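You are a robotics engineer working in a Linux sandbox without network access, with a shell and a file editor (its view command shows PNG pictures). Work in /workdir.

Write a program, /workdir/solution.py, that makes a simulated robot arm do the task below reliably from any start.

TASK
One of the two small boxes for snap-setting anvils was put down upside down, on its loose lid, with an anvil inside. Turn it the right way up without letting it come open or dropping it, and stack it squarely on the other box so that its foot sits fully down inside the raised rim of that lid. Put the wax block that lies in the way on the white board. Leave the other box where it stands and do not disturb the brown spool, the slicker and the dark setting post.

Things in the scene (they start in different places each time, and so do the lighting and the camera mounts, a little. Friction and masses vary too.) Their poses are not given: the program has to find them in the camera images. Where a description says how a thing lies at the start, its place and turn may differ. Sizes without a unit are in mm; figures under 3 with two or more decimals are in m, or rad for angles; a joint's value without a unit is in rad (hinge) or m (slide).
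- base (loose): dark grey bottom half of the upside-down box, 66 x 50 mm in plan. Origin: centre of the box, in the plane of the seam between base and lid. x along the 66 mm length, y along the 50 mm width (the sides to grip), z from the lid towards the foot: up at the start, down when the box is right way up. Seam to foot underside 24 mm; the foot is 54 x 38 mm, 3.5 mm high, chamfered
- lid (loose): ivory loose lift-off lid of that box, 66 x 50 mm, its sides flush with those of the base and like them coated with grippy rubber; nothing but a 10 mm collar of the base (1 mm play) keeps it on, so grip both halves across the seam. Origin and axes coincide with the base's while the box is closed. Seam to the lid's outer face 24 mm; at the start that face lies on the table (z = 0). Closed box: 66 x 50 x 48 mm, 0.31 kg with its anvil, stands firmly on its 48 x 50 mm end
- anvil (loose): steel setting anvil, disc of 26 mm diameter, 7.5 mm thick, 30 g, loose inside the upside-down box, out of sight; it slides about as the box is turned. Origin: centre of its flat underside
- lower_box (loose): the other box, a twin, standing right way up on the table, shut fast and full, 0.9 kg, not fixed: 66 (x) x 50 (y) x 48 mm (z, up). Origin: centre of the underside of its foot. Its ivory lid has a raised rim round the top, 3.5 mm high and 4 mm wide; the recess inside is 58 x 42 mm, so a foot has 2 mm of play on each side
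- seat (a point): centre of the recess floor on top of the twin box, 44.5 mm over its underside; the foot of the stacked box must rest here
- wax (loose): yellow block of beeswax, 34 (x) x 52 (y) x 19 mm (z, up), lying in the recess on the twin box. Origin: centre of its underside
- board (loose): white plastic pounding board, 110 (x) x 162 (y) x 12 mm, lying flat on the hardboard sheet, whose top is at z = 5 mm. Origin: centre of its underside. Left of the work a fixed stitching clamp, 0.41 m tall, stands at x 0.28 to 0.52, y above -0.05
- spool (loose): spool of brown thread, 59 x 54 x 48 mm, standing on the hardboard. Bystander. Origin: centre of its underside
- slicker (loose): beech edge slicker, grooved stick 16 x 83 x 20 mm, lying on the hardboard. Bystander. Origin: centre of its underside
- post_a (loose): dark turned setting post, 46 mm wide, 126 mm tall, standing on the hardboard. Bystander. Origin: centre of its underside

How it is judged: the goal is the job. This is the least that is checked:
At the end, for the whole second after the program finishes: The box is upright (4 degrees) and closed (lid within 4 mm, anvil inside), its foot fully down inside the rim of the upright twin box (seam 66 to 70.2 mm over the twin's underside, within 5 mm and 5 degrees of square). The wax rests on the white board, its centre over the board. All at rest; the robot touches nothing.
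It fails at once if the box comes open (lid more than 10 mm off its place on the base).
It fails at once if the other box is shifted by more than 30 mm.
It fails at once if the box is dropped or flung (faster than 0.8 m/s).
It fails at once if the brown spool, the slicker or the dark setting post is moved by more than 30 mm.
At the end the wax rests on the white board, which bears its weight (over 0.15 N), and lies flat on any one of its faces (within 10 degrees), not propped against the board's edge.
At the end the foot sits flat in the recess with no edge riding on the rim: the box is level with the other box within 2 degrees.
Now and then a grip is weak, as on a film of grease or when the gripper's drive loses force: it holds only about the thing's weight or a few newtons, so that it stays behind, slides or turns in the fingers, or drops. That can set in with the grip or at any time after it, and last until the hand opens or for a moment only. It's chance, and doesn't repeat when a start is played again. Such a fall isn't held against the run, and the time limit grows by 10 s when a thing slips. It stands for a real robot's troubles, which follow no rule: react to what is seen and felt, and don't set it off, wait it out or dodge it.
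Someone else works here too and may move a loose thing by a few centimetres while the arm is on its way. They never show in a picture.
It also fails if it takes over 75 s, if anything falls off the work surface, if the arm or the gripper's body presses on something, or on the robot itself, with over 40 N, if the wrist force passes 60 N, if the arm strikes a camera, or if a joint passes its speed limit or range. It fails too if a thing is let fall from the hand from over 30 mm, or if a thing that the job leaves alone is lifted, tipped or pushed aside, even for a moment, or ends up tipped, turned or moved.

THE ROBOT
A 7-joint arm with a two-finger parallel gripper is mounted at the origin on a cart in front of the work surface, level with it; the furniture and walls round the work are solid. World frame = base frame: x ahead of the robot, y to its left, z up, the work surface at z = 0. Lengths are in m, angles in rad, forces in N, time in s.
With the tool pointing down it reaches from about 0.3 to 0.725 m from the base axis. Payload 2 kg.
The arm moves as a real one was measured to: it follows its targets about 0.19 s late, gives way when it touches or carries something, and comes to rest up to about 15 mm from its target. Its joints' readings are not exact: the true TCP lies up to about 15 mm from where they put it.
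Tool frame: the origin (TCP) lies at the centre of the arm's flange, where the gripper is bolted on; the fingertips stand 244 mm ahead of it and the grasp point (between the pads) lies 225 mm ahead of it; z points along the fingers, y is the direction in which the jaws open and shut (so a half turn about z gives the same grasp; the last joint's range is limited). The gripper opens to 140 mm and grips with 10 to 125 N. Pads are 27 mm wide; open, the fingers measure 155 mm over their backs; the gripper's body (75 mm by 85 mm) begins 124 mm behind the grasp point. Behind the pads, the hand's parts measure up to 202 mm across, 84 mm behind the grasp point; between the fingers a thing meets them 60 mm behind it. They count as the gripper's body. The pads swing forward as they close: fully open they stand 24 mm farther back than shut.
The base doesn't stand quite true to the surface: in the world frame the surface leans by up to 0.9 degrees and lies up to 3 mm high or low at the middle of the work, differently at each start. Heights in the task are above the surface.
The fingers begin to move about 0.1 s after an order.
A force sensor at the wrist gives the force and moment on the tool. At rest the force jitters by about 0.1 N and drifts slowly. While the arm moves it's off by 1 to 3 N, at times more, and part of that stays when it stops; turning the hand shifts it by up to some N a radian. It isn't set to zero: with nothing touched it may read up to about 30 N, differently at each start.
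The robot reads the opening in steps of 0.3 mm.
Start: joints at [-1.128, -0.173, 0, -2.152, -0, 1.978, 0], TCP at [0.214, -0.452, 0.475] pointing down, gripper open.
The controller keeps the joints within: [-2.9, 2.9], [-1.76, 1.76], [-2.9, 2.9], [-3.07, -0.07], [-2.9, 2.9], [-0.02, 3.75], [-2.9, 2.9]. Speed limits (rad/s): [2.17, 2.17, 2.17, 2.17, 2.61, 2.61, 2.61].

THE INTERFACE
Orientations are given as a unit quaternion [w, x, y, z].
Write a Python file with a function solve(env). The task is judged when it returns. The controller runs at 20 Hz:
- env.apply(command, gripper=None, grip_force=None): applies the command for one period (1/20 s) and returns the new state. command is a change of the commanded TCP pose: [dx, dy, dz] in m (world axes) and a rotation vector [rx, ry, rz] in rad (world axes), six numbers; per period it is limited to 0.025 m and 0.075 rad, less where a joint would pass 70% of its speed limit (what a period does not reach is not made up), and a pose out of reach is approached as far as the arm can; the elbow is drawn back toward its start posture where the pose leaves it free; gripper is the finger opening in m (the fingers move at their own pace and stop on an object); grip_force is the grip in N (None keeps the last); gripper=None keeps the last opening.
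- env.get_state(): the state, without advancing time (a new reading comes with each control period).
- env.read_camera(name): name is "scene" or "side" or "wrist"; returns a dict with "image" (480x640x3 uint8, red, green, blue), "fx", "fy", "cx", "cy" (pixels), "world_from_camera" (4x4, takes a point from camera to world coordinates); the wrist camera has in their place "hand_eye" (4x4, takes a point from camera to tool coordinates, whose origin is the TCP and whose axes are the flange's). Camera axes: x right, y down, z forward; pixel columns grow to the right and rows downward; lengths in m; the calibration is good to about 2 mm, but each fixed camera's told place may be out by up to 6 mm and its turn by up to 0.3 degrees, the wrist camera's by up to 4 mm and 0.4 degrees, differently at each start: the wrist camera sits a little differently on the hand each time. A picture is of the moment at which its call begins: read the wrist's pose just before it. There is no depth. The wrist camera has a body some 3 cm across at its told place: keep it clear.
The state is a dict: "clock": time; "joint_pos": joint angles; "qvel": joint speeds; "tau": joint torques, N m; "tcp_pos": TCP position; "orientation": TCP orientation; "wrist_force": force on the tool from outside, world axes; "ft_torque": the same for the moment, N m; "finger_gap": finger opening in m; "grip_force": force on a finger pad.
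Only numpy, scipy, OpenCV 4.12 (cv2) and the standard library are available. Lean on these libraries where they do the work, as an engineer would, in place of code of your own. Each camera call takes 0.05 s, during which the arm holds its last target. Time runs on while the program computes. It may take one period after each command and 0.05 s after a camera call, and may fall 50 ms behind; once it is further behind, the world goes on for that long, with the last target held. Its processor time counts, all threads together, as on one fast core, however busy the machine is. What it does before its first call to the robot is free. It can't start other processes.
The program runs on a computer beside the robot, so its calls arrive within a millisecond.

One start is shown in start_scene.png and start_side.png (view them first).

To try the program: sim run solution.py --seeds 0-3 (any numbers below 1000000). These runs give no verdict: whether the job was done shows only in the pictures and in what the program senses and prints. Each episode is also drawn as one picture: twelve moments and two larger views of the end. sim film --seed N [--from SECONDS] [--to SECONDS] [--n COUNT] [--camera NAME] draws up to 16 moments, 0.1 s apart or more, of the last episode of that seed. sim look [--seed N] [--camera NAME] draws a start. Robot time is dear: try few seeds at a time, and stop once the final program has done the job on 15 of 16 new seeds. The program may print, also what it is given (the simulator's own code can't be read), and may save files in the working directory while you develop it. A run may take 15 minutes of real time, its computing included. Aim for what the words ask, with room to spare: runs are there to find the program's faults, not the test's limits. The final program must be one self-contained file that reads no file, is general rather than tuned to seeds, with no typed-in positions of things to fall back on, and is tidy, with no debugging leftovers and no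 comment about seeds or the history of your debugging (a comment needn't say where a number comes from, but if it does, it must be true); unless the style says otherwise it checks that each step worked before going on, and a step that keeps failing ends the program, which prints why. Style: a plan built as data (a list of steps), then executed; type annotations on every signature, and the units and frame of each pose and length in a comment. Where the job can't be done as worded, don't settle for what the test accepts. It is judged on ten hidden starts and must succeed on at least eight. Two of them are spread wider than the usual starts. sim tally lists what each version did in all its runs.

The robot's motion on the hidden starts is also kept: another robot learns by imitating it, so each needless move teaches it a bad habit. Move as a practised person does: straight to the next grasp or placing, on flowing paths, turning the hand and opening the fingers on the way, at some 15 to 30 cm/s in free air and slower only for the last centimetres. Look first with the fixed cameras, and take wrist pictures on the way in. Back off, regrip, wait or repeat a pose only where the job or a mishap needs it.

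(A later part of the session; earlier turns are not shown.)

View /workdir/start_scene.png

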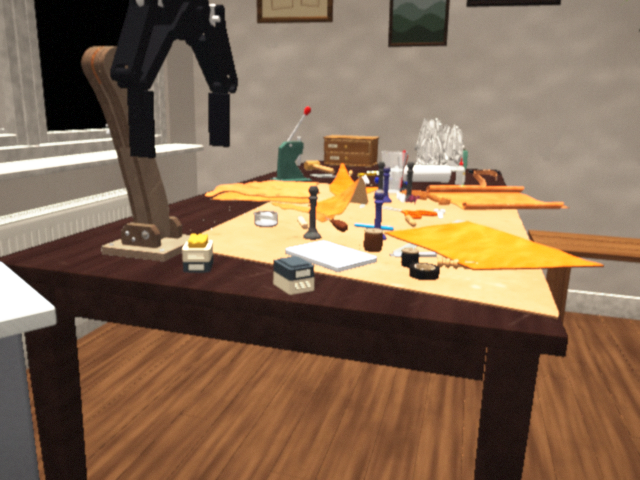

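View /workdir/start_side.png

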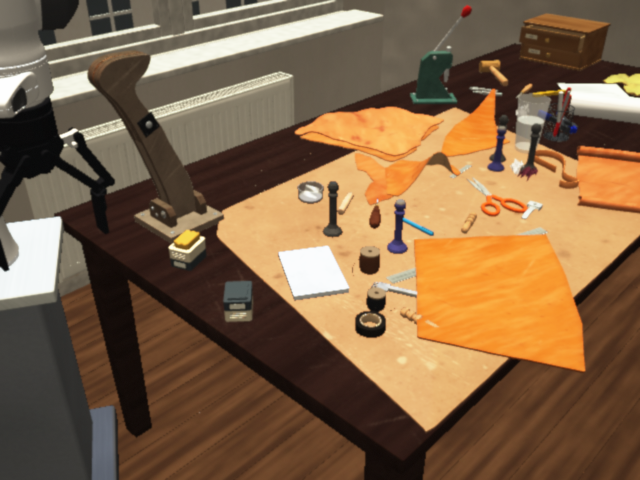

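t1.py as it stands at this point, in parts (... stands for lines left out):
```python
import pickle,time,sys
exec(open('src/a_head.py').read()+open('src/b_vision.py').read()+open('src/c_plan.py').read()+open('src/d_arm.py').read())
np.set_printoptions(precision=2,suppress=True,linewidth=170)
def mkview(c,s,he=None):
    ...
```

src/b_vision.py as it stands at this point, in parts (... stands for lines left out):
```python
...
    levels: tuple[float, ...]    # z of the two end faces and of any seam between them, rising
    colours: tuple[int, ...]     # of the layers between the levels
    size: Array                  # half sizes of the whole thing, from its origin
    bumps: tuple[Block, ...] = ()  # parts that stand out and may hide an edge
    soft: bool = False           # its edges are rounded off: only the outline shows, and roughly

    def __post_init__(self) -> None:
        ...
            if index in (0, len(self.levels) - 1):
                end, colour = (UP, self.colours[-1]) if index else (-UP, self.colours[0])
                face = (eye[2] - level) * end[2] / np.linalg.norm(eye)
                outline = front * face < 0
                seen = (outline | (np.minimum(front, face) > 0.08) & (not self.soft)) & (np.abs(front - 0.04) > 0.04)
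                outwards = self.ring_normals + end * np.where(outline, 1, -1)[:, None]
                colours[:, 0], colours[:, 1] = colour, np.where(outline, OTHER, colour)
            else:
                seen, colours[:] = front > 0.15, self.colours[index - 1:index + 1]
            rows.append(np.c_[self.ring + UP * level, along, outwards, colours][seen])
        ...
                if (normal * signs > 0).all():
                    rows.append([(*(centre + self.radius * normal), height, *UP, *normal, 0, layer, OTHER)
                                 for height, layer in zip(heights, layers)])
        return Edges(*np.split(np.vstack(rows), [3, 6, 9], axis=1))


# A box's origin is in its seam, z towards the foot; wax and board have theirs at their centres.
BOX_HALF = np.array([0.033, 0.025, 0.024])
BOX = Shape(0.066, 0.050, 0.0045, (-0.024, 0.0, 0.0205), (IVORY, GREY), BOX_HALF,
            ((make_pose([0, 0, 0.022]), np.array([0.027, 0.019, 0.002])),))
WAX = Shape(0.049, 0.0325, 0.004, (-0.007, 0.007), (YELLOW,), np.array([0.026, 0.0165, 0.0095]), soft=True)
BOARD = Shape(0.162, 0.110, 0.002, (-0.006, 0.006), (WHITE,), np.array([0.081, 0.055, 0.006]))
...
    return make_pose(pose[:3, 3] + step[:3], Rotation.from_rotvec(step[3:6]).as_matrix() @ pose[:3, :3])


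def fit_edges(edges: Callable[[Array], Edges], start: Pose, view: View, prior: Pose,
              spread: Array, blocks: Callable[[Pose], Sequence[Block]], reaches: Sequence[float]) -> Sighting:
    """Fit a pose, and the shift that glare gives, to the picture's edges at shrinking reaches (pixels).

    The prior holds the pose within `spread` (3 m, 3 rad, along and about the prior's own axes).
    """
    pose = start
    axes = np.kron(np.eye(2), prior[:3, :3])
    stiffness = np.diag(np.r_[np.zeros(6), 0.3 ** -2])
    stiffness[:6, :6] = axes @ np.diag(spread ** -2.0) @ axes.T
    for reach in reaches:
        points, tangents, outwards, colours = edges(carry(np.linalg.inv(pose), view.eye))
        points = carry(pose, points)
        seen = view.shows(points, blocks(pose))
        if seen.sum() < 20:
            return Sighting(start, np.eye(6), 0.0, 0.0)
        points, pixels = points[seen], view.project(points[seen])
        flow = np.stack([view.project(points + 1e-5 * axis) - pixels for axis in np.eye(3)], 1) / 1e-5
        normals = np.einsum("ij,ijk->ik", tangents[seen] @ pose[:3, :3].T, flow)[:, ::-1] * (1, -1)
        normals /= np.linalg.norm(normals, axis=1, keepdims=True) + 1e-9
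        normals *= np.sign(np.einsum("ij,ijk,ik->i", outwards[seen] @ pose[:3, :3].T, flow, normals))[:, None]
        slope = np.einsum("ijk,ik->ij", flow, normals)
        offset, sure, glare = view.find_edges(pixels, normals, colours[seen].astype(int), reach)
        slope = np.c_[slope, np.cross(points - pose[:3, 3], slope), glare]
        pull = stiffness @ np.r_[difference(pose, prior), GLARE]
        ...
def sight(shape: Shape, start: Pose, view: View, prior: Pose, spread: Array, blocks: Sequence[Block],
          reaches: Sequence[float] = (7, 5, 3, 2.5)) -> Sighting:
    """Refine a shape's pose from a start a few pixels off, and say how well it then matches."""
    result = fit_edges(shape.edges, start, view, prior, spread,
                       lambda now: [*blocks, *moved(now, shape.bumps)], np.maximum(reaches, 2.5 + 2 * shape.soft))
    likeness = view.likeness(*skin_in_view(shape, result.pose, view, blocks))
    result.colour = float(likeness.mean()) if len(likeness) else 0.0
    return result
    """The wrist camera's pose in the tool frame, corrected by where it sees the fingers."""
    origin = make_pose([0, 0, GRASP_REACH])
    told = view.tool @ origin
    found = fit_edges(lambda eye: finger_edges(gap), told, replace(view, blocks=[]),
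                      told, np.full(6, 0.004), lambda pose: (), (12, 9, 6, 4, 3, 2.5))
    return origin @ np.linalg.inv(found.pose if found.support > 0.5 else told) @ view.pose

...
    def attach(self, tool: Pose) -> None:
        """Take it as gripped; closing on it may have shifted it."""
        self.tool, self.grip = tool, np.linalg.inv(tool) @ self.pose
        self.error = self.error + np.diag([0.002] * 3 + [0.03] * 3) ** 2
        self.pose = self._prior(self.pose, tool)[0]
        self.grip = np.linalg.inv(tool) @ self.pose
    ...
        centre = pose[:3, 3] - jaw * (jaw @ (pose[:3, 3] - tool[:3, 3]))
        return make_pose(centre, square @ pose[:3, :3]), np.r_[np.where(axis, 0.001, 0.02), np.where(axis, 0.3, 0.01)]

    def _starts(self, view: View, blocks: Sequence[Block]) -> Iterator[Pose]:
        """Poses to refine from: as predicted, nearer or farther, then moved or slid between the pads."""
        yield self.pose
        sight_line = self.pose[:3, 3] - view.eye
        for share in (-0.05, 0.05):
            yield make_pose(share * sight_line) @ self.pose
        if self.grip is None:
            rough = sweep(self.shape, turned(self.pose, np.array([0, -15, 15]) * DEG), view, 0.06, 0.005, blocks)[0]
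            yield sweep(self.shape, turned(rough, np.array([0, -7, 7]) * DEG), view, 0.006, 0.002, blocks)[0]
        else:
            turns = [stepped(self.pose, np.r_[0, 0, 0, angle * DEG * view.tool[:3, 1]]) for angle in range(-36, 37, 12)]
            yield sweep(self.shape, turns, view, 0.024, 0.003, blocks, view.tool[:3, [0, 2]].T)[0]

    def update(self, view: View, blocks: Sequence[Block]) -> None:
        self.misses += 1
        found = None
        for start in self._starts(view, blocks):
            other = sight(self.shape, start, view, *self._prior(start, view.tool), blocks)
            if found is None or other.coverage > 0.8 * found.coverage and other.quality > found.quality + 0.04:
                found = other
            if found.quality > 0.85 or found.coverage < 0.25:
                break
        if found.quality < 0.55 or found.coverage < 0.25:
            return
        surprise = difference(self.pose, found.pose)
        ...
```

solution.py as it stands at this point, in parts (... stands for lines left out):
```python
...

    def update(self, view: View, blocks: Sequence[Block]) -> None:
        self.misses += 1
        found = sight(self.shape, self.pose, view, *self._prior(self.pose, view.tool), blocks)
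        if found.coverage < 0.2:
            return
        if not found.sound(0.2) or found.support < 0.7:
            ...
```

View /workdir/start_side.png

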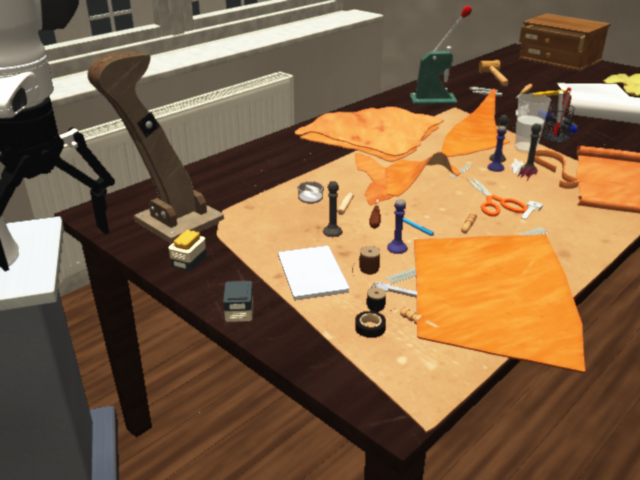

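```bash
cd /workdir && cat > ed.py <<'EOF'
def sub(f,*pairs):
    s=open('src/'+f).read()
    for a,b in zip(pairs[::2],pairs[1::2]):
        assert s.count(a)==1,(f,s.count(a),a)
        s=s.replace(a,b)
    open('src/'+f,'w').write(s)
EOF
python3 - <<'EOF'
from ed import sub
sub('b_vision.py',
'''    bumps: tuple[Block, ...] = ()  # parts that stand out and may hide an edge
''','''    bumps: tuple[Block, ...] = ()  # parts that stand out of an end face and may hide its edge
    label: tuple[float, ...] = ()  # half width, lower and upper z of a pale label on both narrow sides
''',
'''                outline = front * face < 0
                seen = (outline | (np.minimum(front, face) > 0.08) & (not self.soft)) & (np.abs(front - 0.04) > 0.04)
''','''                outline = front * face < 0
                seen = (outline | (np.minimum(front, face) > 0.15) & (not self.soft)) & (np.abs(front - 0.04) > 0.04)
                if index and self.bumps:
                    seen &= ~hidden(2 * (self.ring + UP * level) - eye, eye, self.bumps)
''',
'''        return Edges(*np.split(np.vstack(rows), [3, 6, 9], axis=1))


# A box''','''        if self.label and abs(eye[0]) - self.half[0] > 0.4 * np.linalg.norm(eye):
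            x, (y, low, high) = np.sign(eye[0]) * self.half[0], self.label
            for sign, level in ((-1, low), (1, high)):
                rows.append([(x, along, level, 0, 1, 0, 0, 0, sign, IVORY, GREY) for along in np.linspace(-y, y, 12)[1:-1]])
                rows.append([(x, sign * y, up, 0, 0, 1, 0, sign, 0, IVORY, GREY) for up in np.linspace(low, high, 9)[1:-1]])
        return Edges(*np.split(np.vstack(rows), [3, 6, 9], axis=1))


# A box''',
'''((make_pose([0, 0, 0.022]), np.array([0.027, 0.019, 0.002])),))''',
'''((make_pose([0, 0, 0.0225]), np.array([0.027, 0.019, 0.002])),), (0.01405, 0.0048, 0.0161))''',
'''def fit_edges(edges: Callable[[Array], Edges], start: Pose, view: View, prior: Pose,
              spread: Array, blocks: Callable[[Pose], Sequence[Block]], reaches: Sequence[float]) -> Sighting:''',
'''def fit_edges(edges: Edges, start: Pose, view: View, prior: Pose, spread: Array,
              blocks: Sequence[Block], reaches: Sequence[float]) -> Sighting:''',
'''    pose = start
    axes =''','''    pose, seen = start, view.shows(carry(start, edges.points), blocks)
    if seen.sum() < 20:
        return Sighting(start, np.eye(6), 0.0, 0.0)
    marks, tangents, outwards, colours = (column[seen] for column in edges)
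    axes =''',
'''        points, tangents, outwards, colours = edges(carry(np.linalg.inv(pose), view.eye))
        points = carry(pose, points)
        seen = view.shows(points, blocks(pose))
        if seen.sum() < 20:
            return Sighting(start, np.eye(6), 0.0, 0.0)
        points, pixels = points[seen], view.project(points[seen])
        flow = np.stack([view.project(points + 1e-5 * axis) - pixels for axis in np.eye(3)], 1) / 1e-5
''','''        points = carry(pose, marks)
        pixels = view.project(points)
        flow = (view.project(points[:, None] + 1e-5 * np.eye(3)) - pixels[:, None]) / 1e-5
''',
'tangents[seen] @ pose','tangents @ pose','outwards[seen] @ pose','outwards @ pose','colours[seen].astype','colours.astype',
'''    result = fit_edges(shape.edges, start, view, prior, spread,
                       lambda now: [*blocks, *moved(now, shape.bumps)], np.maximum(reaches, 2.5 + 2 * shape.soft))
''','''    edges = shape.edges(carry(np.linalg.inv(start), view.eye))
    result = fit_edges(edges, start, view, prior, spread, blocks, np.maximum(reaches, 2.5 + 2 * shape.soft))
''',
'''    found = fit_edges(lambda eye: finger_edges(gap), told, replace(view, blocks=[]),
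                      told, np.full(6, 0.004), lambda pose: (), (12, 9, 6, 4, 3, 2.5))''',
'''    found = fit_edges(finger_edges(gap), told, replace(view, blocks=[]), told, np.full(6, 0.004), (), (12, 9, 6, 4, 3, 2.5))''',
'np.diag([0.002] * 3 + [0.03] * 3) ** 2','np.diag([0.0012] * 3 + [0.015] * 3) ** 2',
'''    def _starts(self, view: View, blocks: Sequence[Block]) -> Iterator[Pose]:
        """Poses to refine from: as predicted, nearer or farther, then moved or slid between the pads."""
        yield self.pose
        sight_line = self.pose[:3, 3] - view.eye
        for share in (-0.05, 0.05):
            yield make_pose(share * sight_line) @ self.pose
        if self.grip is None:
            rough = sweep(self.shape, turned(self.pose, np.array([0, -15, 15]) * DEG), view, 0.06, 0.005, blocks)[0]
            yield sweep(self.shape, turned(rough, np.array([0, -7, 7]) * DEG), view, 0.006, 0.002, blocks)[0]
        else:
            turns = [stepped(self.pose, np.r_[0, 0, 0, angle * DEG * view.tool[:3, 1]]) for angle in range(-36, 37, 12)]
            yield sweep(self.shape, turns, view, 0.024, 0.003, blocks, view.tool[:3, [0, 2]].T)[0]
''','''    def _swept(self, view: View, blocks: Sequence[Block]) -> Pose:
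        """Roughly where it is if it has been moved on the table, or has slid between the pads."""
        if self.grip is None:
            rough = sweep(self.shape, turned(self.pose, np.array([0, -15, 15]) * DEG), view, 0.06, 0.005, blocks)[0]
            return sweep(self.shape, turned(rough, np.array([0, -7, 7]) * DEG), view, 0.006, 0.002, blocks)[0]
        turns = [stepped(self.pose, np.r_[0, 0, 0, angle * DEG * view.tool[:3, 1]]) for angle in range(-36, 37, 12)]
        return sweep(self.shape, turns, view, 0.024, 0.003, blocks, view.tool[:3, [0, 2]].T)[0]

    def _match(self, view: View, blocks: Sequence[Block]) -> Sighting:
        """The best match: as predicted or, if that is poor, swept for and tried nearer and farther."""
        def better(best: Sighting, start: Pose) -> Sighting:
            other = sight(self.shape, start, view, *self._prior(start, view.tool), blocks)
            return other if other.coverage > 0.8 * best.coverage and other.quality > best.quality + 0.05 else best

        found = better(Sighting(self.pose, np.eye(6), -0.1, -1.0, 1.0), self.pose)
        if found.coverage < 0.25:
            return found
        if found.quality < 0.6:
            found = better(found, self._swept(view, blocks))
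        for share in (-0.05, 0.05):
            if found.quality < (0.88 if self.misses > 2 else 0.72):
                found = better(found, make_pose(share * (found.pose[:3, 3] - view.eye)) @ found.pose)
        return found
''',
'''        found = None
        for start in self._starts(view, blocks):
            other = sight(self.shape, start, view, *self._prior(start, view.tool), blocks)
            if found is None or other.coverage > 0.8 * found.coverage and other.quality > found.quality + 0.04:
                found = other
            if found.quality > 0.85 or found.coverage < 0.25:
                break
''','''        found = self._match(view, blocks)
''')
sub('b_vision.py','''        found = better(Sighting(self.pose, np.eye(6), -0.1, -1.0, 1.0), self.pose)
''','''        found = sight(self.shape, self.pose, view, *self._prior(self.pose, view.tool), blocks)
''')
EOF
python3 t1.py; python3 rp.py 2 0 60 4 | cut -c1-200
```

```text
0 0.42 0.05 [1, 6, 2]
    [ 548.53 -450.99   23.81] 80 0.77 0.90 0.95
    [ 448.08 -268.99   23.61] 50 0.84 1.00 0.91
    [648.22   9.4   11.13] 125 0.62 1.00 0.81
1 0.38 0.05 [1, 4, 2]
    [ 474.64 -245.24   23.75] 48 0.68 0.86 0.79
    [ 534.23 -436.8    23.56] 73 0.80 1.00 0.92
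    [602.37 -66.84  10.43] 118 0.83 1.00 0.78
2 0.30 0.04 [1, 3, 4]
    [ 543.26 -417.33   23.58] 42 0.76 0.86 0.94
    [ 499.87 -333.39   23.45] 20 0.85 0.90 0.96
    [ 636.79 -149.8    10.74] 86 0.99 1.00 0.92
3 0.39 0.04 [1, 5, 3]
    [ 441.21 -236.88   23.6 ] 38 0.65 0.86 0.77
    [ 523.64 -443.43   23.06] 61 0.80 1.00 0.92
    [ 683.98 -132.34   10.65] 126 0.50 1.00 0.75
4 0.27 0.04 [1, 3, 2]
    [ 514.16 -375.51   23.64] 32 0.74 0.83 0.66
    [ 493.21 -267.05   24.1 ] 26 0.71 0.90 0.85
    [605.71 -43.48  10.7 ] 88 0.92 1.00 0.87
5 0.36 0.04 [1, 6, 2]
    [ 497.36 -213.04   23.77] 33 0.72 0.83 0.73
    [ 519.43 -435.61   23.53] 50 0.79 1.00 0.82
    [ 668.99 -102.01   11.63] 90 0.69 1.00 0.88
6 0.30 0.04 [1, 4, 2]
    [ 536.68 -406.97   23.77] 40 0.73 0.86 0.88
    [ 428.26 -160.52   23.89] 54 0.81 1.00 0.93
    [ 716.97 -111.25   11.18] 112 0.49 1.00 0.76
7 0.25 0.05 [1, 2, 3]
    [ 476.93 -199.13   23.96] 63 0.68 0.89 0.75
    [ 478.66 -322.53   23.73] 58 0.79 1.00 0.90
    [ 635.39 -142.37   10.99] 77 0.89 1.00 0.90
0.27  twin m100 [ 476.  -243.2   23.9] 78ms [ 2.8 -5.4 -3.2] q0.14 v0.93 c0.45 | [-10.4 -15.2   0.7] q0.52 v0.92 c0.62 | [-13.1 -16.2   5.2] q0.48 v1.00 c0.59 | [ -5.5 -13.1  -6.1] q0.50 v0.92 c0.61
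0.48   box m0 [ 525.9 -448.2   26. ] 9ms [-0.5  0.   0.7 -0.  -0.  -0. ] q0.97 v0.56 c0.97
0.48  twin m101 [ 476.  -243.2   23.9] 76ms [ 2.6 -4.8 -0.1] q0.11 v0.77 c0.41 | [-10.  -15.1   0.3] q0.52 v0.92 c0.69 | [-12.7 -16.    4.7] q0.51 v1.00 c0.67 | [ -3.9 -12.2  -9.2] q0.48 v0.85 c0.64
0.82   box m0 [ 526.6 -448.3   25.1] 9ms [ 0.  -0.1 -0.1 -0.1  0.1  0. ] q0.88 v1.00 c0.97
0.82  twin m102 [ 476.  -243.2   23.9] 66ms [ 0.4 -6.2  2.6] q0.11 v0.78 c0.40 | [-10.  -15.1   0.1] q0.54 v0.93 c0.72 | [-12.9 -16.1   5. ] q0.51 v1.00 c0.67 | [ -3.1 -11.9 -10.1] q0.49 v0.86 c0.67
1.18   box m0 [ 526.9 -448.4   24.9] 12ms [ 0.5 -0.  -0.5  0.  -0.   0.1] q0.93 v0.66 c0.89
1.18  twin m103 [ 476.  -243.2   23.9] 65ms [ 2.4 -5.4 -0.6] q0.13 v0.79 c0.41 | [ -6.8 -13.6  -3.8] q0.50 v0.93 c0.77 | [-10.1 -15.    1.6] q0.49 v1.00 c0.75 | [  2.1 -10.9 -16.9] q0.36 v0.86 c0.76
1.52   box m1 [ 526.9 -448.4   24.9] 2ms [0. 0. 0. 0. 0. 0.] q0.00 v0.00 c0.00
1.52  twin m104 [ 476.  -243.2   23.9] 60ms [  8.9  -0.9 -14.8] q0.18 v0.83 c0.42 | [ -3.6 -12.4  -7.3] q0.54 v0.90 c0.81 | [ -7.2 -14.2  -0.7] q0.51 v1.00 c0.82 | [  2.6  -9.2 -18.5] q0.52 v0.90 c0.7
1.88   box m2 [ 526.9 -448.4   24.9] 2ms [0. 0. 0. 0. 0. 0.] q0.00 v0.00 c0.00
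1.88  twin m105 [ 476.  -243.2   23.9] 55ms [ 1.7 -4.7  1. ] q0.31 v0.74 c0.45 | [ -5.4 -13.4  -1.4] q0.75 v0.36 c0.90 | [-0.5 -6.8  6. ] q0.32 v0.71 c0.45 | [ 4.8 -1.5 -5.5] q0.27 v0.69 c0.40
2.23   box m3 [ 526.9 -448.4   24.9] 1ms [0. 0. 0. 0. 0. 0.] q0.00 v0.00 c0.20
2.23  twin m106 [ 476.  -243.2   23.9] 2ms [0. 0. 0. 0. 0. 0.] q0.00 v0.00 c0.00
2.58   box m0 [ 534.6 -450.5   21.6] 18ms [-0.6 -0.   2.7] q0.76 v0.50 c0.63 | [-3.4  1.8 17.9] q0.81 v0.46 c0.64 | [  2.5  -1.9 -14. ] q0.85 v0.46 c0.64
2.58  twin m107 [ 476.  -243.2   23.9] 1ms [0. 0. 0. 0. 0. 0.] q0.00 v0.00 c0.00
2.93   box m1 [ 534.6 -450.5   21.6] 1ms [0. 0. 0. 0. 0. 0.] q0.00 v0.00 c0.96
2.93  twin m108 [ 476.  -243.2   23.9] 2ms [0. 0. 0. 0. 0. 0.] q0.00 v0.00 c0.00
3.28   box m0 [ 534.9 -449.7   13.1] 21ms [-0.1 -0.3 -0.8] q0.72 v0.85 c0.98 | [ 2.8  8.2 16.7] q0.67 v0.85 c0.93 | [-0.4 -1.3 -3. ] q0.75 v0.85 c0.99
3.28  twin m109 [ 476.  -243.2   23.9] 1ms [0. 0. 0. 0. 0. 0.] q0.00 v0.00 c0.00
3.62   box m0 [ 537.4 -442.2   24.7] 10ms [ 0.4  2.   3.9 -0.6  0.2  0.1] q0.74 v1.00 c0.98
3.62  twin m110 [ 476.  -243.2   23.9] 2ms [0. 0. 0. 0. 0. 0.] q0.00 v0.00 c0.00
3.98   box m0 [ 537.2 -439.9   27.4] 9ms [ 0.1  0.6  1.  -0.2 -0.   0. ] q0.86 v1.00 c0.99
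3.98  twin m111 [ 476.  -243.2   23.9] 1ms [0. 0. 0. 0. 0. 0.] q0.00 v0.00 c0.00
4.33   box m0 [ 536.8 -438.8   28.1] 9ms [-0.1  0.4  0.4 -0.2 -0.   0.1] q0.84 v1.00 c1.00
4.33  twin m112 [ 476.  -243.2   23.9] 2ms [0. 0. 0. 0. 0. 0.] q0.00 v0.00 c0.00
4.67   box m0 [ 536.7 -438.5   28.4] 10ms [-0.1  0.2  0.3 -0.2 -0.   0.1] q0.87 v1.00 c1.00
4.67  twin m113 [ 476.  -243.2   23.9] 2ms [0. 0. 0. 0. 0. 0.] q0.00 v0.00 c0.00
5.03   box m0 [ 536.5 -438.4   28.4] 11ms [-0.1  0.1 -0.  -0.  -0.   0.1] q0.86 v1.00 c1.00
5.03  twin m114 [ 476.  -243.2   23.9] 2ms [0. 0. 0. 0. 0. 0.] q0.00 v0.00 c0.00
5.38   box m0 [ 536.5 -438.3   28.5] 11ms [-0.   0.1  0.2 -0.  -0.   0.1] q0.86 v1.00 c1.00
5.38  twin m115 [ 476.  -243.2   23.9] 2ms [0. 0. 0. 0. 0. 0.] q0.00 v0.00 c0.00
5.73   box m0 [ 536.5 -438.3   28.5] 10ms [-0.   0.  -0.  -0.1  0.   0. ] q0.86 v1.00 c1.00
5.73  twin m116 [ 476.  -243.2   23.9] 2ms [0. 0. 0. 0. 0. 0.] q0.00 v0.00 c0.00
6.08   box m0 [ 536.4 -438.2   28.5] 14ms [-0.   0.1 -0.  -0.   0.   0. ] q0.87 v1.00 c1.00
6.08  twin m117 [ 476.  -243.2   23.9] 2ms [0. 0. 0. 0. 0. 0.] q0.00 v0.00 c0.00
6.42   box m0 [ 536.4 -438.2   28.5] 12ms [-0.   0.   0.  -0.1  0.   0. ] q0.84 v1.00 c1.00
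6.42  twin m118 [ 476.  -243.2   23.9] 2ms [0. 0. 0. 0. 0. 0.] q0.00 v0.00 c0.00
7.08   box m0 [-12.4  -0.5 233.9] 10ms [-0.1 -0.1 -0.1 -0.   0.  -0. ] q0.85 v0.78 c0.99
8.12   box m0 [-12.4  -0.5 234. ] 12ms [-0.  -0.1 -0.1 -0.  -0.  -0. ] q0.86 v0.77 c0.99
8.47   box m0 [-12.4  -0.5 234.1] 11ms [-0.  -0.1 -0.   0.  -0.  -0. ] q0.86 v0.77 c0.99
8.82   box m0 [-12.4  -0.5 234.1] 12ms [-0.  -0.  -0.  -0.1  0.  -0. ] q0.85 v0.77 c1.00
9.17   box m0 [-12.4  -0.5 234.1] 10ms [-0.  -0.1 -0.1 -0.1  0.  -0. ] q0.84 v0.77 c1.00
9.52   box m0 [-12.4  -0.5 233.9] 11ms [ 0.   0.1  0.7 -1.2  0.5 -0. ] q0.82 v0.77 c0.93
9.88   box m0 [-12.5  -0.5 233.8] 12ms [-0.1 -0.1  0.4 -0.1  0.1 -0. ] q0.77 v0.77 c0.95
10.22   box m0 [-12.4  -0.5 233.6] 10ms [-0.1 -0.2  0.4 -1.5  0.9  0. ] q0.73 v0.77 c0.88
10.57   box m0 [-12.6  -0.5 233.9] 12ms [ 0.1  0.2 -0.5  0.2 -0.1  0. ] q0.79 v0.77 c0.94
10.92   box m0 [-12.6  -0.5 234. ] 11ms [ 0.1  0.2 -0.2  0.1 -0.   0. ] q0.79 v0.77 c0.92
11.32   box m0 [ 512.6 -381.2   31.1] 23ms [ 0.1  0.1 -0.1] q0.83 v1.00 c0.95 | [ 0.1  0.  -0. ] q0.83 v1.00 c0.95 | [ 0.1  0.1 -0.1] q0.84 v1.00 c0.95
11.32  twin m0 [ 467.3 -251.2   21.6] 41ms [9.1 9.3 0.8] q0.32 v0.51 c0.67 | [-0. -0.  0.] q0.98 v0.61 c0.97
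11.67   box m0 [ 512.9 -380.9   31.1] 12ms [ 0.2  0.2 -0.  -0.5  0.4  0.1] q0.74 v1.00 c0.96
11.67  twin m0 [ 467.5 -251.3   21.8] 11ms [ 0.1 -0.2  0.2 -0.  -0.1 -0.2] q0.98 v0.52 c1.00
12.02   box m0 [ 513.6 -381.6   32.5] 13ms [-0.  -0.1  0.1 -0.2  0.1  0.2] q0.79 v1.00 c0.96
12.02  twin m0 [ 468.4 -251.7   22.5] 9ms [ 0.  -0.7  0.4 -0.1 -0.1 -0.2] q0.97 v0.43 c1.00
12.38   box m0 [ 515.9 -382.4   34.9] 13ms [ 0.  -0.1  0.1 -0.2 -0.1 -0.2] q0.90 v1.00 c1.00
12.38  twin m1 [ 468.4 -251.7   22.5] 11ms [ 2.  -4.9  5.6  0.1 -0.2  1.3] q0.75 v0.24 c1.00
12.72   box m0 [ 518.3 -382.    36.9] 13ms [ 0.  -0.   0.2 -0.  -0.1  0.1] q0.89 v1.00 c1.00
12.72  twin m2 [ 468.4 -251.7   22.5] 2ms [0. 0. 0. 0. 0. 0.] q0.00 v0.00 c0.50
13.07   box m0 [ 520.1 -381.4   37. ] 11ms [ 0.2  0.4 -0.   0.7 -0.3  0.1] q0.83 v1.00 c0.80
13.07  twin m3 [ 468.4 -251.7   22.5] 2ms [0. 0. 0. 0. 0. 0.] q0.00 v0.00 c0.00
13.42   box m0 [ 520.7 -381.6   35.8] 10ms [ 0.  -0.1 -0.6  0.2 -0.1  0.2] q0.81 v1.00 c0.91
13.42  twin m4 [ 468.4 -251.7   22.5] 2ms [0. 0. 0. 0. 0. 0.] q0.00 v0.00 c0.15
13.77   box m0 [ 520.8 -381.6   35.3] 11ms [-0.  -0.  -0.6  0.2  0.   0.1] q0.83 v1.00 c0.93
13.77  twin m5 [ 468.4 -251.7   22.5] 2ms [0. 0. 0. 0. 0. 0.] q0.00 v0.00 c0.00
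14.12   box m0 [ 520.8 -381.7   35. ] 12ms [ 0.1 -0.1 -0.5  0.  -0.2  0.1] q0.86 v1.00 c0.94
14.12  twin m6 [ 468.4 -251.7   22.5] 2ms [0. 0. 0. 0. 0. 0.] q0.00 v0.00 c0.50
14.47   box m0 [ 520.9 -381.7   34.9] 11ms [ 0.1 -0.1 -0.3 -0.  -0.1  0.1] q0.87 v1.00 c0.87
14.47  twin m7 [ 468.4 -251.7   22.5] 2ms [0. 0. 0. 0. 0. 0.] q0.00 v0.00 c0.05
14.82   box m0 [ 520.9 -381.7   34.8] 10ms [ 0.  -0.1 -0.3 -0.  -0.1  0. ] q0.89 v1.00 c1.00
14.82  twin m8 [ 468.4 -251.7   22.5] 2ms [0. 0. 0. 0. 0. 0.] q0.00 v0.00 c0.78
15.27   box m0 [  9.    0.1 245.7] 11ms [ 0.1  0.   0.2  0.  -0.  -0. ] q0.87 v0.78 c0.96
15.77   box m0 [  9.    0.1 245.7] 10ms [ 0.   0.   0.1 -0.   0.  -0. ] q0.91 v0.78 c0.96
16.12   box m0 [  9.    0.1 245.6] 11ms [ 0.   0.   0.2 -0.   0.   0. ] q0.90 v0.78 c0.95
16.47   box m0 [  9.    0.1 245.6] 9ms [ 0. -0. -0. -0. -0.  0.] q0.89 v0.78 c0.95
16.82   box m0 [  9.    0.1 245.6] 10ms [-0.  -0.   0.3 -0.1  0.1 -0. ] q0.92 v0.78 c0.97
17.18   box m0 [  8.8   0.1 245.1] 9ms [-0.6 -0.5  2.1 -0.3  0.2 -0. ] q0.98 v0.78 c0.97
17.52   box m0 [  8.5  -0.1 244.7] 11ms [-1.5 -1.3  2.2 -0.4  0.5  0. ] q0.88 v0.78 c0.99
17.88   box m0 [  8.3  -0.1 244.4] 10ms [-1.4 -1.3  0.9 -0.6  0.5  0.1] q0.82 v0.78 c1.00
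18.22   box m0 [  8.1  -0.1 244. ] 10ms [-1.8 -1.7  0.7 -0.3  0.2 -0.1] q0.95 v0.78 c1.00
18.57   box m0 [  8.   -0.1 243.7] 11ms [-1.6 -1.4  0.3 -0.2  0.2 -0. ] q0.90 v0.78 c1.00
18.93   box m0 [  7.9  -0.1 243.4] 12ms [-1.3 -1.2  0.2 -0.2  0.2 -0. ] q0.81 v0.78 c1.00
19.27   box m0 [  7.8  -0.1 243.3] 10ms [-1.  -0.9  0.1 -0.1  0.2 -0. ] q0.81 v0.78 c1.00
19.62   box m0 [  7.8  -0.1 243.2] 10ms [-0.6 -0.6  0.1 -0.1  0.1 -0. ] q0.81 v0.78 c1.00
19.97   box m0 [ 528.1 -372.2   20. ] 27ms [ 0.9  0.5 -0.1] q0.79 v1.00 c1.00 | [ 0.7  0.6 -0.1] q0.79 v1.00 c1.00 | [ 0.9  0.5 -0.1] q0.78 v1.00 c1.00
19.97  twin m0 [ 467.  -247.3   20.5] 10ms [ 0.1  0.3 -0.1 -0.1  0.1  0.1] q0.91 v0.61 c0.98
20.32   box m0 [ 528.6 -372.5   20.6] 13ms [ 0.1  0.   0.1  0.1 -0.1  0. ] q0.88 v1.00 c1.00
20.32  twin m0 [ 467.  -248.6   21. ] 11ms [-0.2 -1.5  0.6  0.3 -0.4 -0.6] q0.92 v0.57 c1.00
20.68   box m0 [ 528.5 -373.7   21.3] 14ms [-0.1 -0.2  0.2  0.  -0.3 -0.1] q0.90 v1.00 c1.00
20.68  twin m0 [ 467.4 -249.    21.2] 12ms [-0.  -0.2  0.1  0.1 -0.1 -0.1] q0.95 v0.59 c0.94
21.02   box m0 [ 528.5 -373.6   21.4] 14ms [ 0.   0.1  0.   0.  -0.   0.1] q0.87 v1.00 c1.00
21.02  twin m0 [ 467.3 -249.4   21.4] 10ms [-0.2 -1.3  0.5  0.1 -0.3 -0.7] q0.94 v0.46 c1.00
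21.52   box m0 [ 13.7  -0.3 247. ] 12ms [-0.  0.  0. -0.  0.  0.] q0.90 v0.81 c1.00
22.02   box m0 [ 13.5  -0.4 246.8] 11ms [-0.3 -0.2  0.  -0.1  0.1 -0. ] q0.89 v0.90 c1.00
22.38   box m0 [ 13.4  -0.4 246.8] 10ms [-0.2 -0.1 -0.  -0.1  0.1 -0. ] q0.89 v0.90 c1.00
22.93   box m0 [ 528.  -373.9   21.2] 13ms [ 0.  0. -0. -0.  0.  0.] q0.90 v1.00 c1.00
22.93  twin m0 [ 467.3 -249.4   21.4] 10ms [ 0.  -0.1  0.1  0.1 -0.1 -0.1] q0.96 v0.54 c1.00
23.52   box m0 [ 15.4  -0.1 247.2] 10ms [-0.  -0.   0.  -0.   0.  -0.1] q0.90 v0.77 c1.00
23.93   box m0 [ 15.   -0.2 247.4] 12ms [-0.1  0.  -0.4 -0.5  0.4  0.2] q0.72 v0.77 c0.99
24.27   box m0 [ 14.8  -0.3 247.5] 12ms [-0.2 -0.  -0.2 -0.3  0.3  0.1] q0.73 v0.77 c0.99
24.88   box m0 [ 527.4 -373.8   21. ] 7ms [ 0.  0. -0. -0.  0.  0.] q0.90 v1.00 c1.00
24.88  twin m0 [ 467.2 -249.5   21.3] 7ms [-0.  -0.2  0.1  0.  -0.2 -0.2] q0.96 v0.57 c1.00
25.22   box m0 [ 527.6 -374.1   21.5] 9ms [-0.  -0.1  0.1 -0.  -0.  -0.1] q0.90 v1.00 c1.00
25.22  twin m0 [ 467.4 -249.8   21.6] 6ms [-0.  -1.7  0.5 -0.1 -0.3 -1.2] q0.94 v0.39 c1.00
25.57   box m0 [ 527.8 -374.9   22. ] 9ms [-0.1 -0.3  0.2  0.  -0.2 -0.2] q0.85 v1.00 c0.99
25.57  twin m0 [ 467.8 -250.    21.7] 6ms [ 0.  -0.2  0.1  0.   0.  -0.2] q0.98 v0.49 c1.00
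26.07   box m0 [ 19.9   0.1 249.2] 7ms [ 0.2  0.1 -0.1  0.   0.  -0.1] q0.88 v0.75 c0.99
26.57   box m0 [ 19.9   0.  249.2] 12ms [-0.  -0.  -0.  -0.1  0.1 -0. ] q0.90 v0.75 c0.98
26.93   box m0 [ 19.9   0.  249.3] 10ms [ 0.1  0.1 -0.1 -0.   0.  -0. ] q0.90 v0.75 c0.99
27.47   box m0 [ 525.7 -375.4   21.9] 11ms [-0. -0.  0. -0.  0. -0.] q0.91 v1.00 c1.00
27.47  twin m0 [ 467.8 -249.8   21.5] 10ms [ 0.2  0.3 -0.1 -0.  -0.  -0.3] q0.98 v0.47 c1.00
27.97   box m0 [ 18.9   0.1 246.6] 11ms [-0.  -0.   0.  -0.   0.1 -0.1] q0.89 v0.79 c1.00
28.38   box m0 [ 18.9   0.1 246.6] 13ms [-0.   0.  -0.  -0.1  0.1 -0. ] q0.87 v0.79 c0.99
28.72   box m0 [ 18.8   0.1 246.6] 10ms [-0.  -0.  -0.  -0.   0.1  0. ] q0.89 v0.79 c0.99
29.07   box m0 [ 18.9   0.1 246.6] 10ms [-0.  0.  0.  0.  0.  0.] q0.87 v0.79 c0.99
29.43   box m0 [ 525.  -375.3   21.9] 10ms [-0. -0. -0. -0.  0. -0.] q0.90 v1.00 c1.00
29.43  twin m0 [ 467.8 -249.7   21.6] 8ms [ 0.1  0.1 -0.  -0.  -0.  -0.2] q0.95 v0.45 c1.00
29.77   box m0 [ 525.1 -375.3   22. ] 11ms [ 0.  -0.   0.1  0.   0.  -0. ] q0.89 v1.00 c1.00
29.77  twin m0 [ 467.9 -249.7   21.7] 8ms [ 0.1 -0.6  0.2 -0.1 -0.1 -0.7] q0.91 v0.39 c1.00
30.32   box m0 [ 12.7  -0.2 247.5] 9ms [-0.1 -0.   0.  -0.   0.  -0. ] q0.87 v0.81 c1.00
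31.07   box m0 [ 12.8  -0.2 247.6] 9ms [ 0.1  0.1 -0.1 -0.   0.1 -0. ] q0.73 v0.90 c0.96
31.43   box m0 [ 12.7  -0.2 247.6] 9ms [-0.2 -0.1  0.  -0.1  0.1 -0. ] q0.79 v0.90 c0.96
31.77   box m0 [ 12.5  -0.2 247.3] 8ms [-0.7 -0.5  0.2 -0.2  0.1 -0. ] q0.91 v0.90 c1.00
32.12   box m0 [ 524.6 -376.1   22.3] 9ms [-0. -0.  0. -0.  0.  0.] q0.90 v1.00 c1.00
32.12  twin m0 [ 467.9 -249.6   21.7] 6ms [ 0.1  0.2 -0.1  0.  -0.  -0. ] q0.98 v0.49 c1.00
32.48   box m0 [ 524.8 -376.2   22.6] 8ms [ 0.  -0.   0.1 -0.  -0.   0. ] q0.91 v1.00 c1.00
32.48  twin m0 [ 468.2 -249.5   21.8] 6ms [ 0.4 -0.2  0.  -0.  -0.1 -1. ] q0.98 v0.37 c1.00
32.83   box m0 [ 524.9 -376.7   22.9] 8ms [-0.1 -0.2  0.2 -0.  -0.   0.1] q0.90 v1.00 c1.00
32.83  twin m0 [ 468.3 -250.2   22.2] 6ms [-0.3 -1.1  0.6  0.  -0.  -0.1] q0.98 v0.47 c0.99
33.33   box m0 [ 20.5   0.  247.7] 9ms [ 0.1  0.1 -0.1  0.   0.  -0.1] q0.88 v0.76 c1.00
33.93   box m0 [ 20.2  -0.  247.2] 10ms [-0.8 -0.5  0.3 -0.2  0.2  0. ] q0.89 v0.78 c1.00
34.28   box m0 [ 19.8  -0.1 246.6] 10ms [-1.1 -0.8  0.5 -0.2  0.2  0.1] q0.88 v0.78 c1.00
34.62   box m0 [ 19.8  -0.1 246.7] 10ms [ 0.1  0.1 -0.2 -0.2  0.3 -0.1] q0.87 v0.77 c1.00
34.98   box m0 [ 523.5 -376.6   22.6] 11ms [ 0.  0. -0. -0.  0. -0.] q0.90 v1.00 c1.00
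34.98  twin m0 [ 468.1 -250.1   22. ] 9ms [ 0.  -0.1  0.  -0.  -0.  -0.3] q0.99 v0.45 c1.00
35.38   box m0 [ 17.7   0.1 246.8] 8ms [-0.1 -0.1  0.1  0.   0.1 -0.1] q0.86 v0.78 c1.00
36.43   box m0 [ 17.6   0.  246.8] 8ms [-0.1 -0.1 -0.  -0.1  0.1 -0. ] q0.87 v0.79 c1.00
36.78   box m0 [ 17.6   0.  246.8] 12ms [-0.1 -0.1  0.  -0.   0.1 -0. ] q0.86 v0.79 c1.00
37.28   box m0 [ 522.7 -377.7   22.5] 10ms [-0. -0.  0. -0.  0. -0.] q0.90 v1.00 c1.00
37.28  twin m0 [ 468.1 -250.    21.9] 8ms [ 0.1  0.3 -0.1 -0.  -0.1 -0.1] q0.99 v0.46 c1.00
37.62   box m0 [ 523.1 -377.8   22.9] 11ms [ 0.1 -0.   0.1 -0.1  0.  -0. ] q0.90 v1.00 c1.00
37.62  twin m0 [ 468.4 -250.1   22.2] 8ms [ 0.1 -1.9  0.6  0.  -0.2 -1.7] q0.98 v0.33 c1.00
37.98   box m0 [ 523.5 -378.4   23.4] 12ms [-0.  -0.1  0.1 -0.1  0.   0. ] q0.93 v1.00 c1.00
37.98  twin m0 [ 468.6 -251.    22.9] 9ms [-0.3 -0.7  0.4 -0.3  0.   0.4] q0.99 v0.52 c1.00
38.48   box m0 [ 24.4  -0.2 246.4] 11ms [ 0.3  0.2 -0.2 -0.   0.1 -0. ] q0.90 v0.74 c1.00
38.98   box m0 [ 24.   -0.2 245.9] 11ms [-0.8 -0.5  0.4 -0.2  0.2  0.1] q0.89 v0.72 c1.00
39.33   box m0 [ 23.8  -0.2 245.6] 12ms [-0.6 -0.4  0.3 -0.2  0.2  0. ] q0.89 v0.71 c1.00
39.93   box m0 [ 521.5 -377.1   23.2] 11ms [ 0.  0. -0. -0.  0. -0.] q0.91 v1.00 c1.00
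39.93  twin m0 [ 468.2 -251.2   22.9] 9ms [-0.2 -0.9  0.4  0.  -0.1 -0.4] q0.97 v0.42 c0.99
40.28   box m0 [ 521.8 -377.1   23.3] 12ms [ 0.1  0.  -0.  -0.1  0.   0. ] q0.92 v1.00 c1.00
40.28  twin m0 [ 468.3 -251.5   23.1] 10ms [-0.4 -1.7  0.8  0.  -0.1 -0.3] q0.99 v0.35 c1.00
40.62   box m0 [ 522.  -377.2   23.4] 12ms [ 0.1 -0.  -0.1 -0.1  0.1 -0. ] q0.92 v1.00 c0.99
40.62  twin m0 [ 468.4 -251.7   23.3] 9ms [-0.  -0.8  0.4 -0.1 -0.  -0.4] q0.98 v0.43 c1.00
41.03   box m0 [ 19.7  -0.1 245.1] 12ms [-0.1 -0.   0.  -0.1  0.1 -0. ] q0.91 v0.79 c1.00
41.53   box m0 [ 19.1  -0.2 244.4] 12ms [-1.  -0.7  0.5 -0.2  0.3  0. ] q0.91 v0.79 c1.00
41.88   box m0 [ 18.8  -0.2 244. ] 12ms [-0.7 -0.5  0.4 -0.1  0.2 -0. ] q0.91 v0.79 c1.00
42.43   box m0 [ 520.7 -377.4   23.3] 16ms [ 0.  0. -0. -0.  0. -0.] q0.91 v1.00 c1.00
42.43  twin m0 [ 468.2 -251.7   23.2] 12ms [-0.  -0.1  0.1  0.  -0.1 -0.2] q0.98 v0.45 c1.00
42.78   box m0 [ 521.2 -377.5   23.6] 12ms [ 0.1  0.   0.  -0.1  0.1  0. ] q0.93 v1.00 c1.00
42.78  twin m0 [ 468.5 -251.9   23.5] 9ms [-0.4 -2.   1.   0.1 -0.1 -0.4] q0.98 v0.33 c1.00
43.12   box m0 [ 521.5 -377.9   24. ] 12ms [-0.1 -0.1  0.1 -0.1  0.1  0. ] q0.95 v1.00 c1.00
43.12  twin m0 [ 468.8 -252.2   23.9] 9ms [-0.1 -0.3  0.2 -0.2  0.   0.2] q0.97 v0.50 c0.98
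43.62   box m0 [ 23.2  -0.3 244.5] 10ms [ 0.1  0.1 -0.1 -0.1  0.1  0. ] q0.94 v0.71 c1.00
44.18   box m0 [ 22.7  -0.3 244. ] 11ms [-0.8 -0.5  0.5 -0.2  0.3  0.1] q0.93 v0.70 c1.00
44.53   box m0 [ 22.4  -0.4 243.5] 13ms [-1.1 -0.6  0.7 -0.2  0.3  0.1] q0.89 v0.69 c1.00
```

View /workdir/m.png

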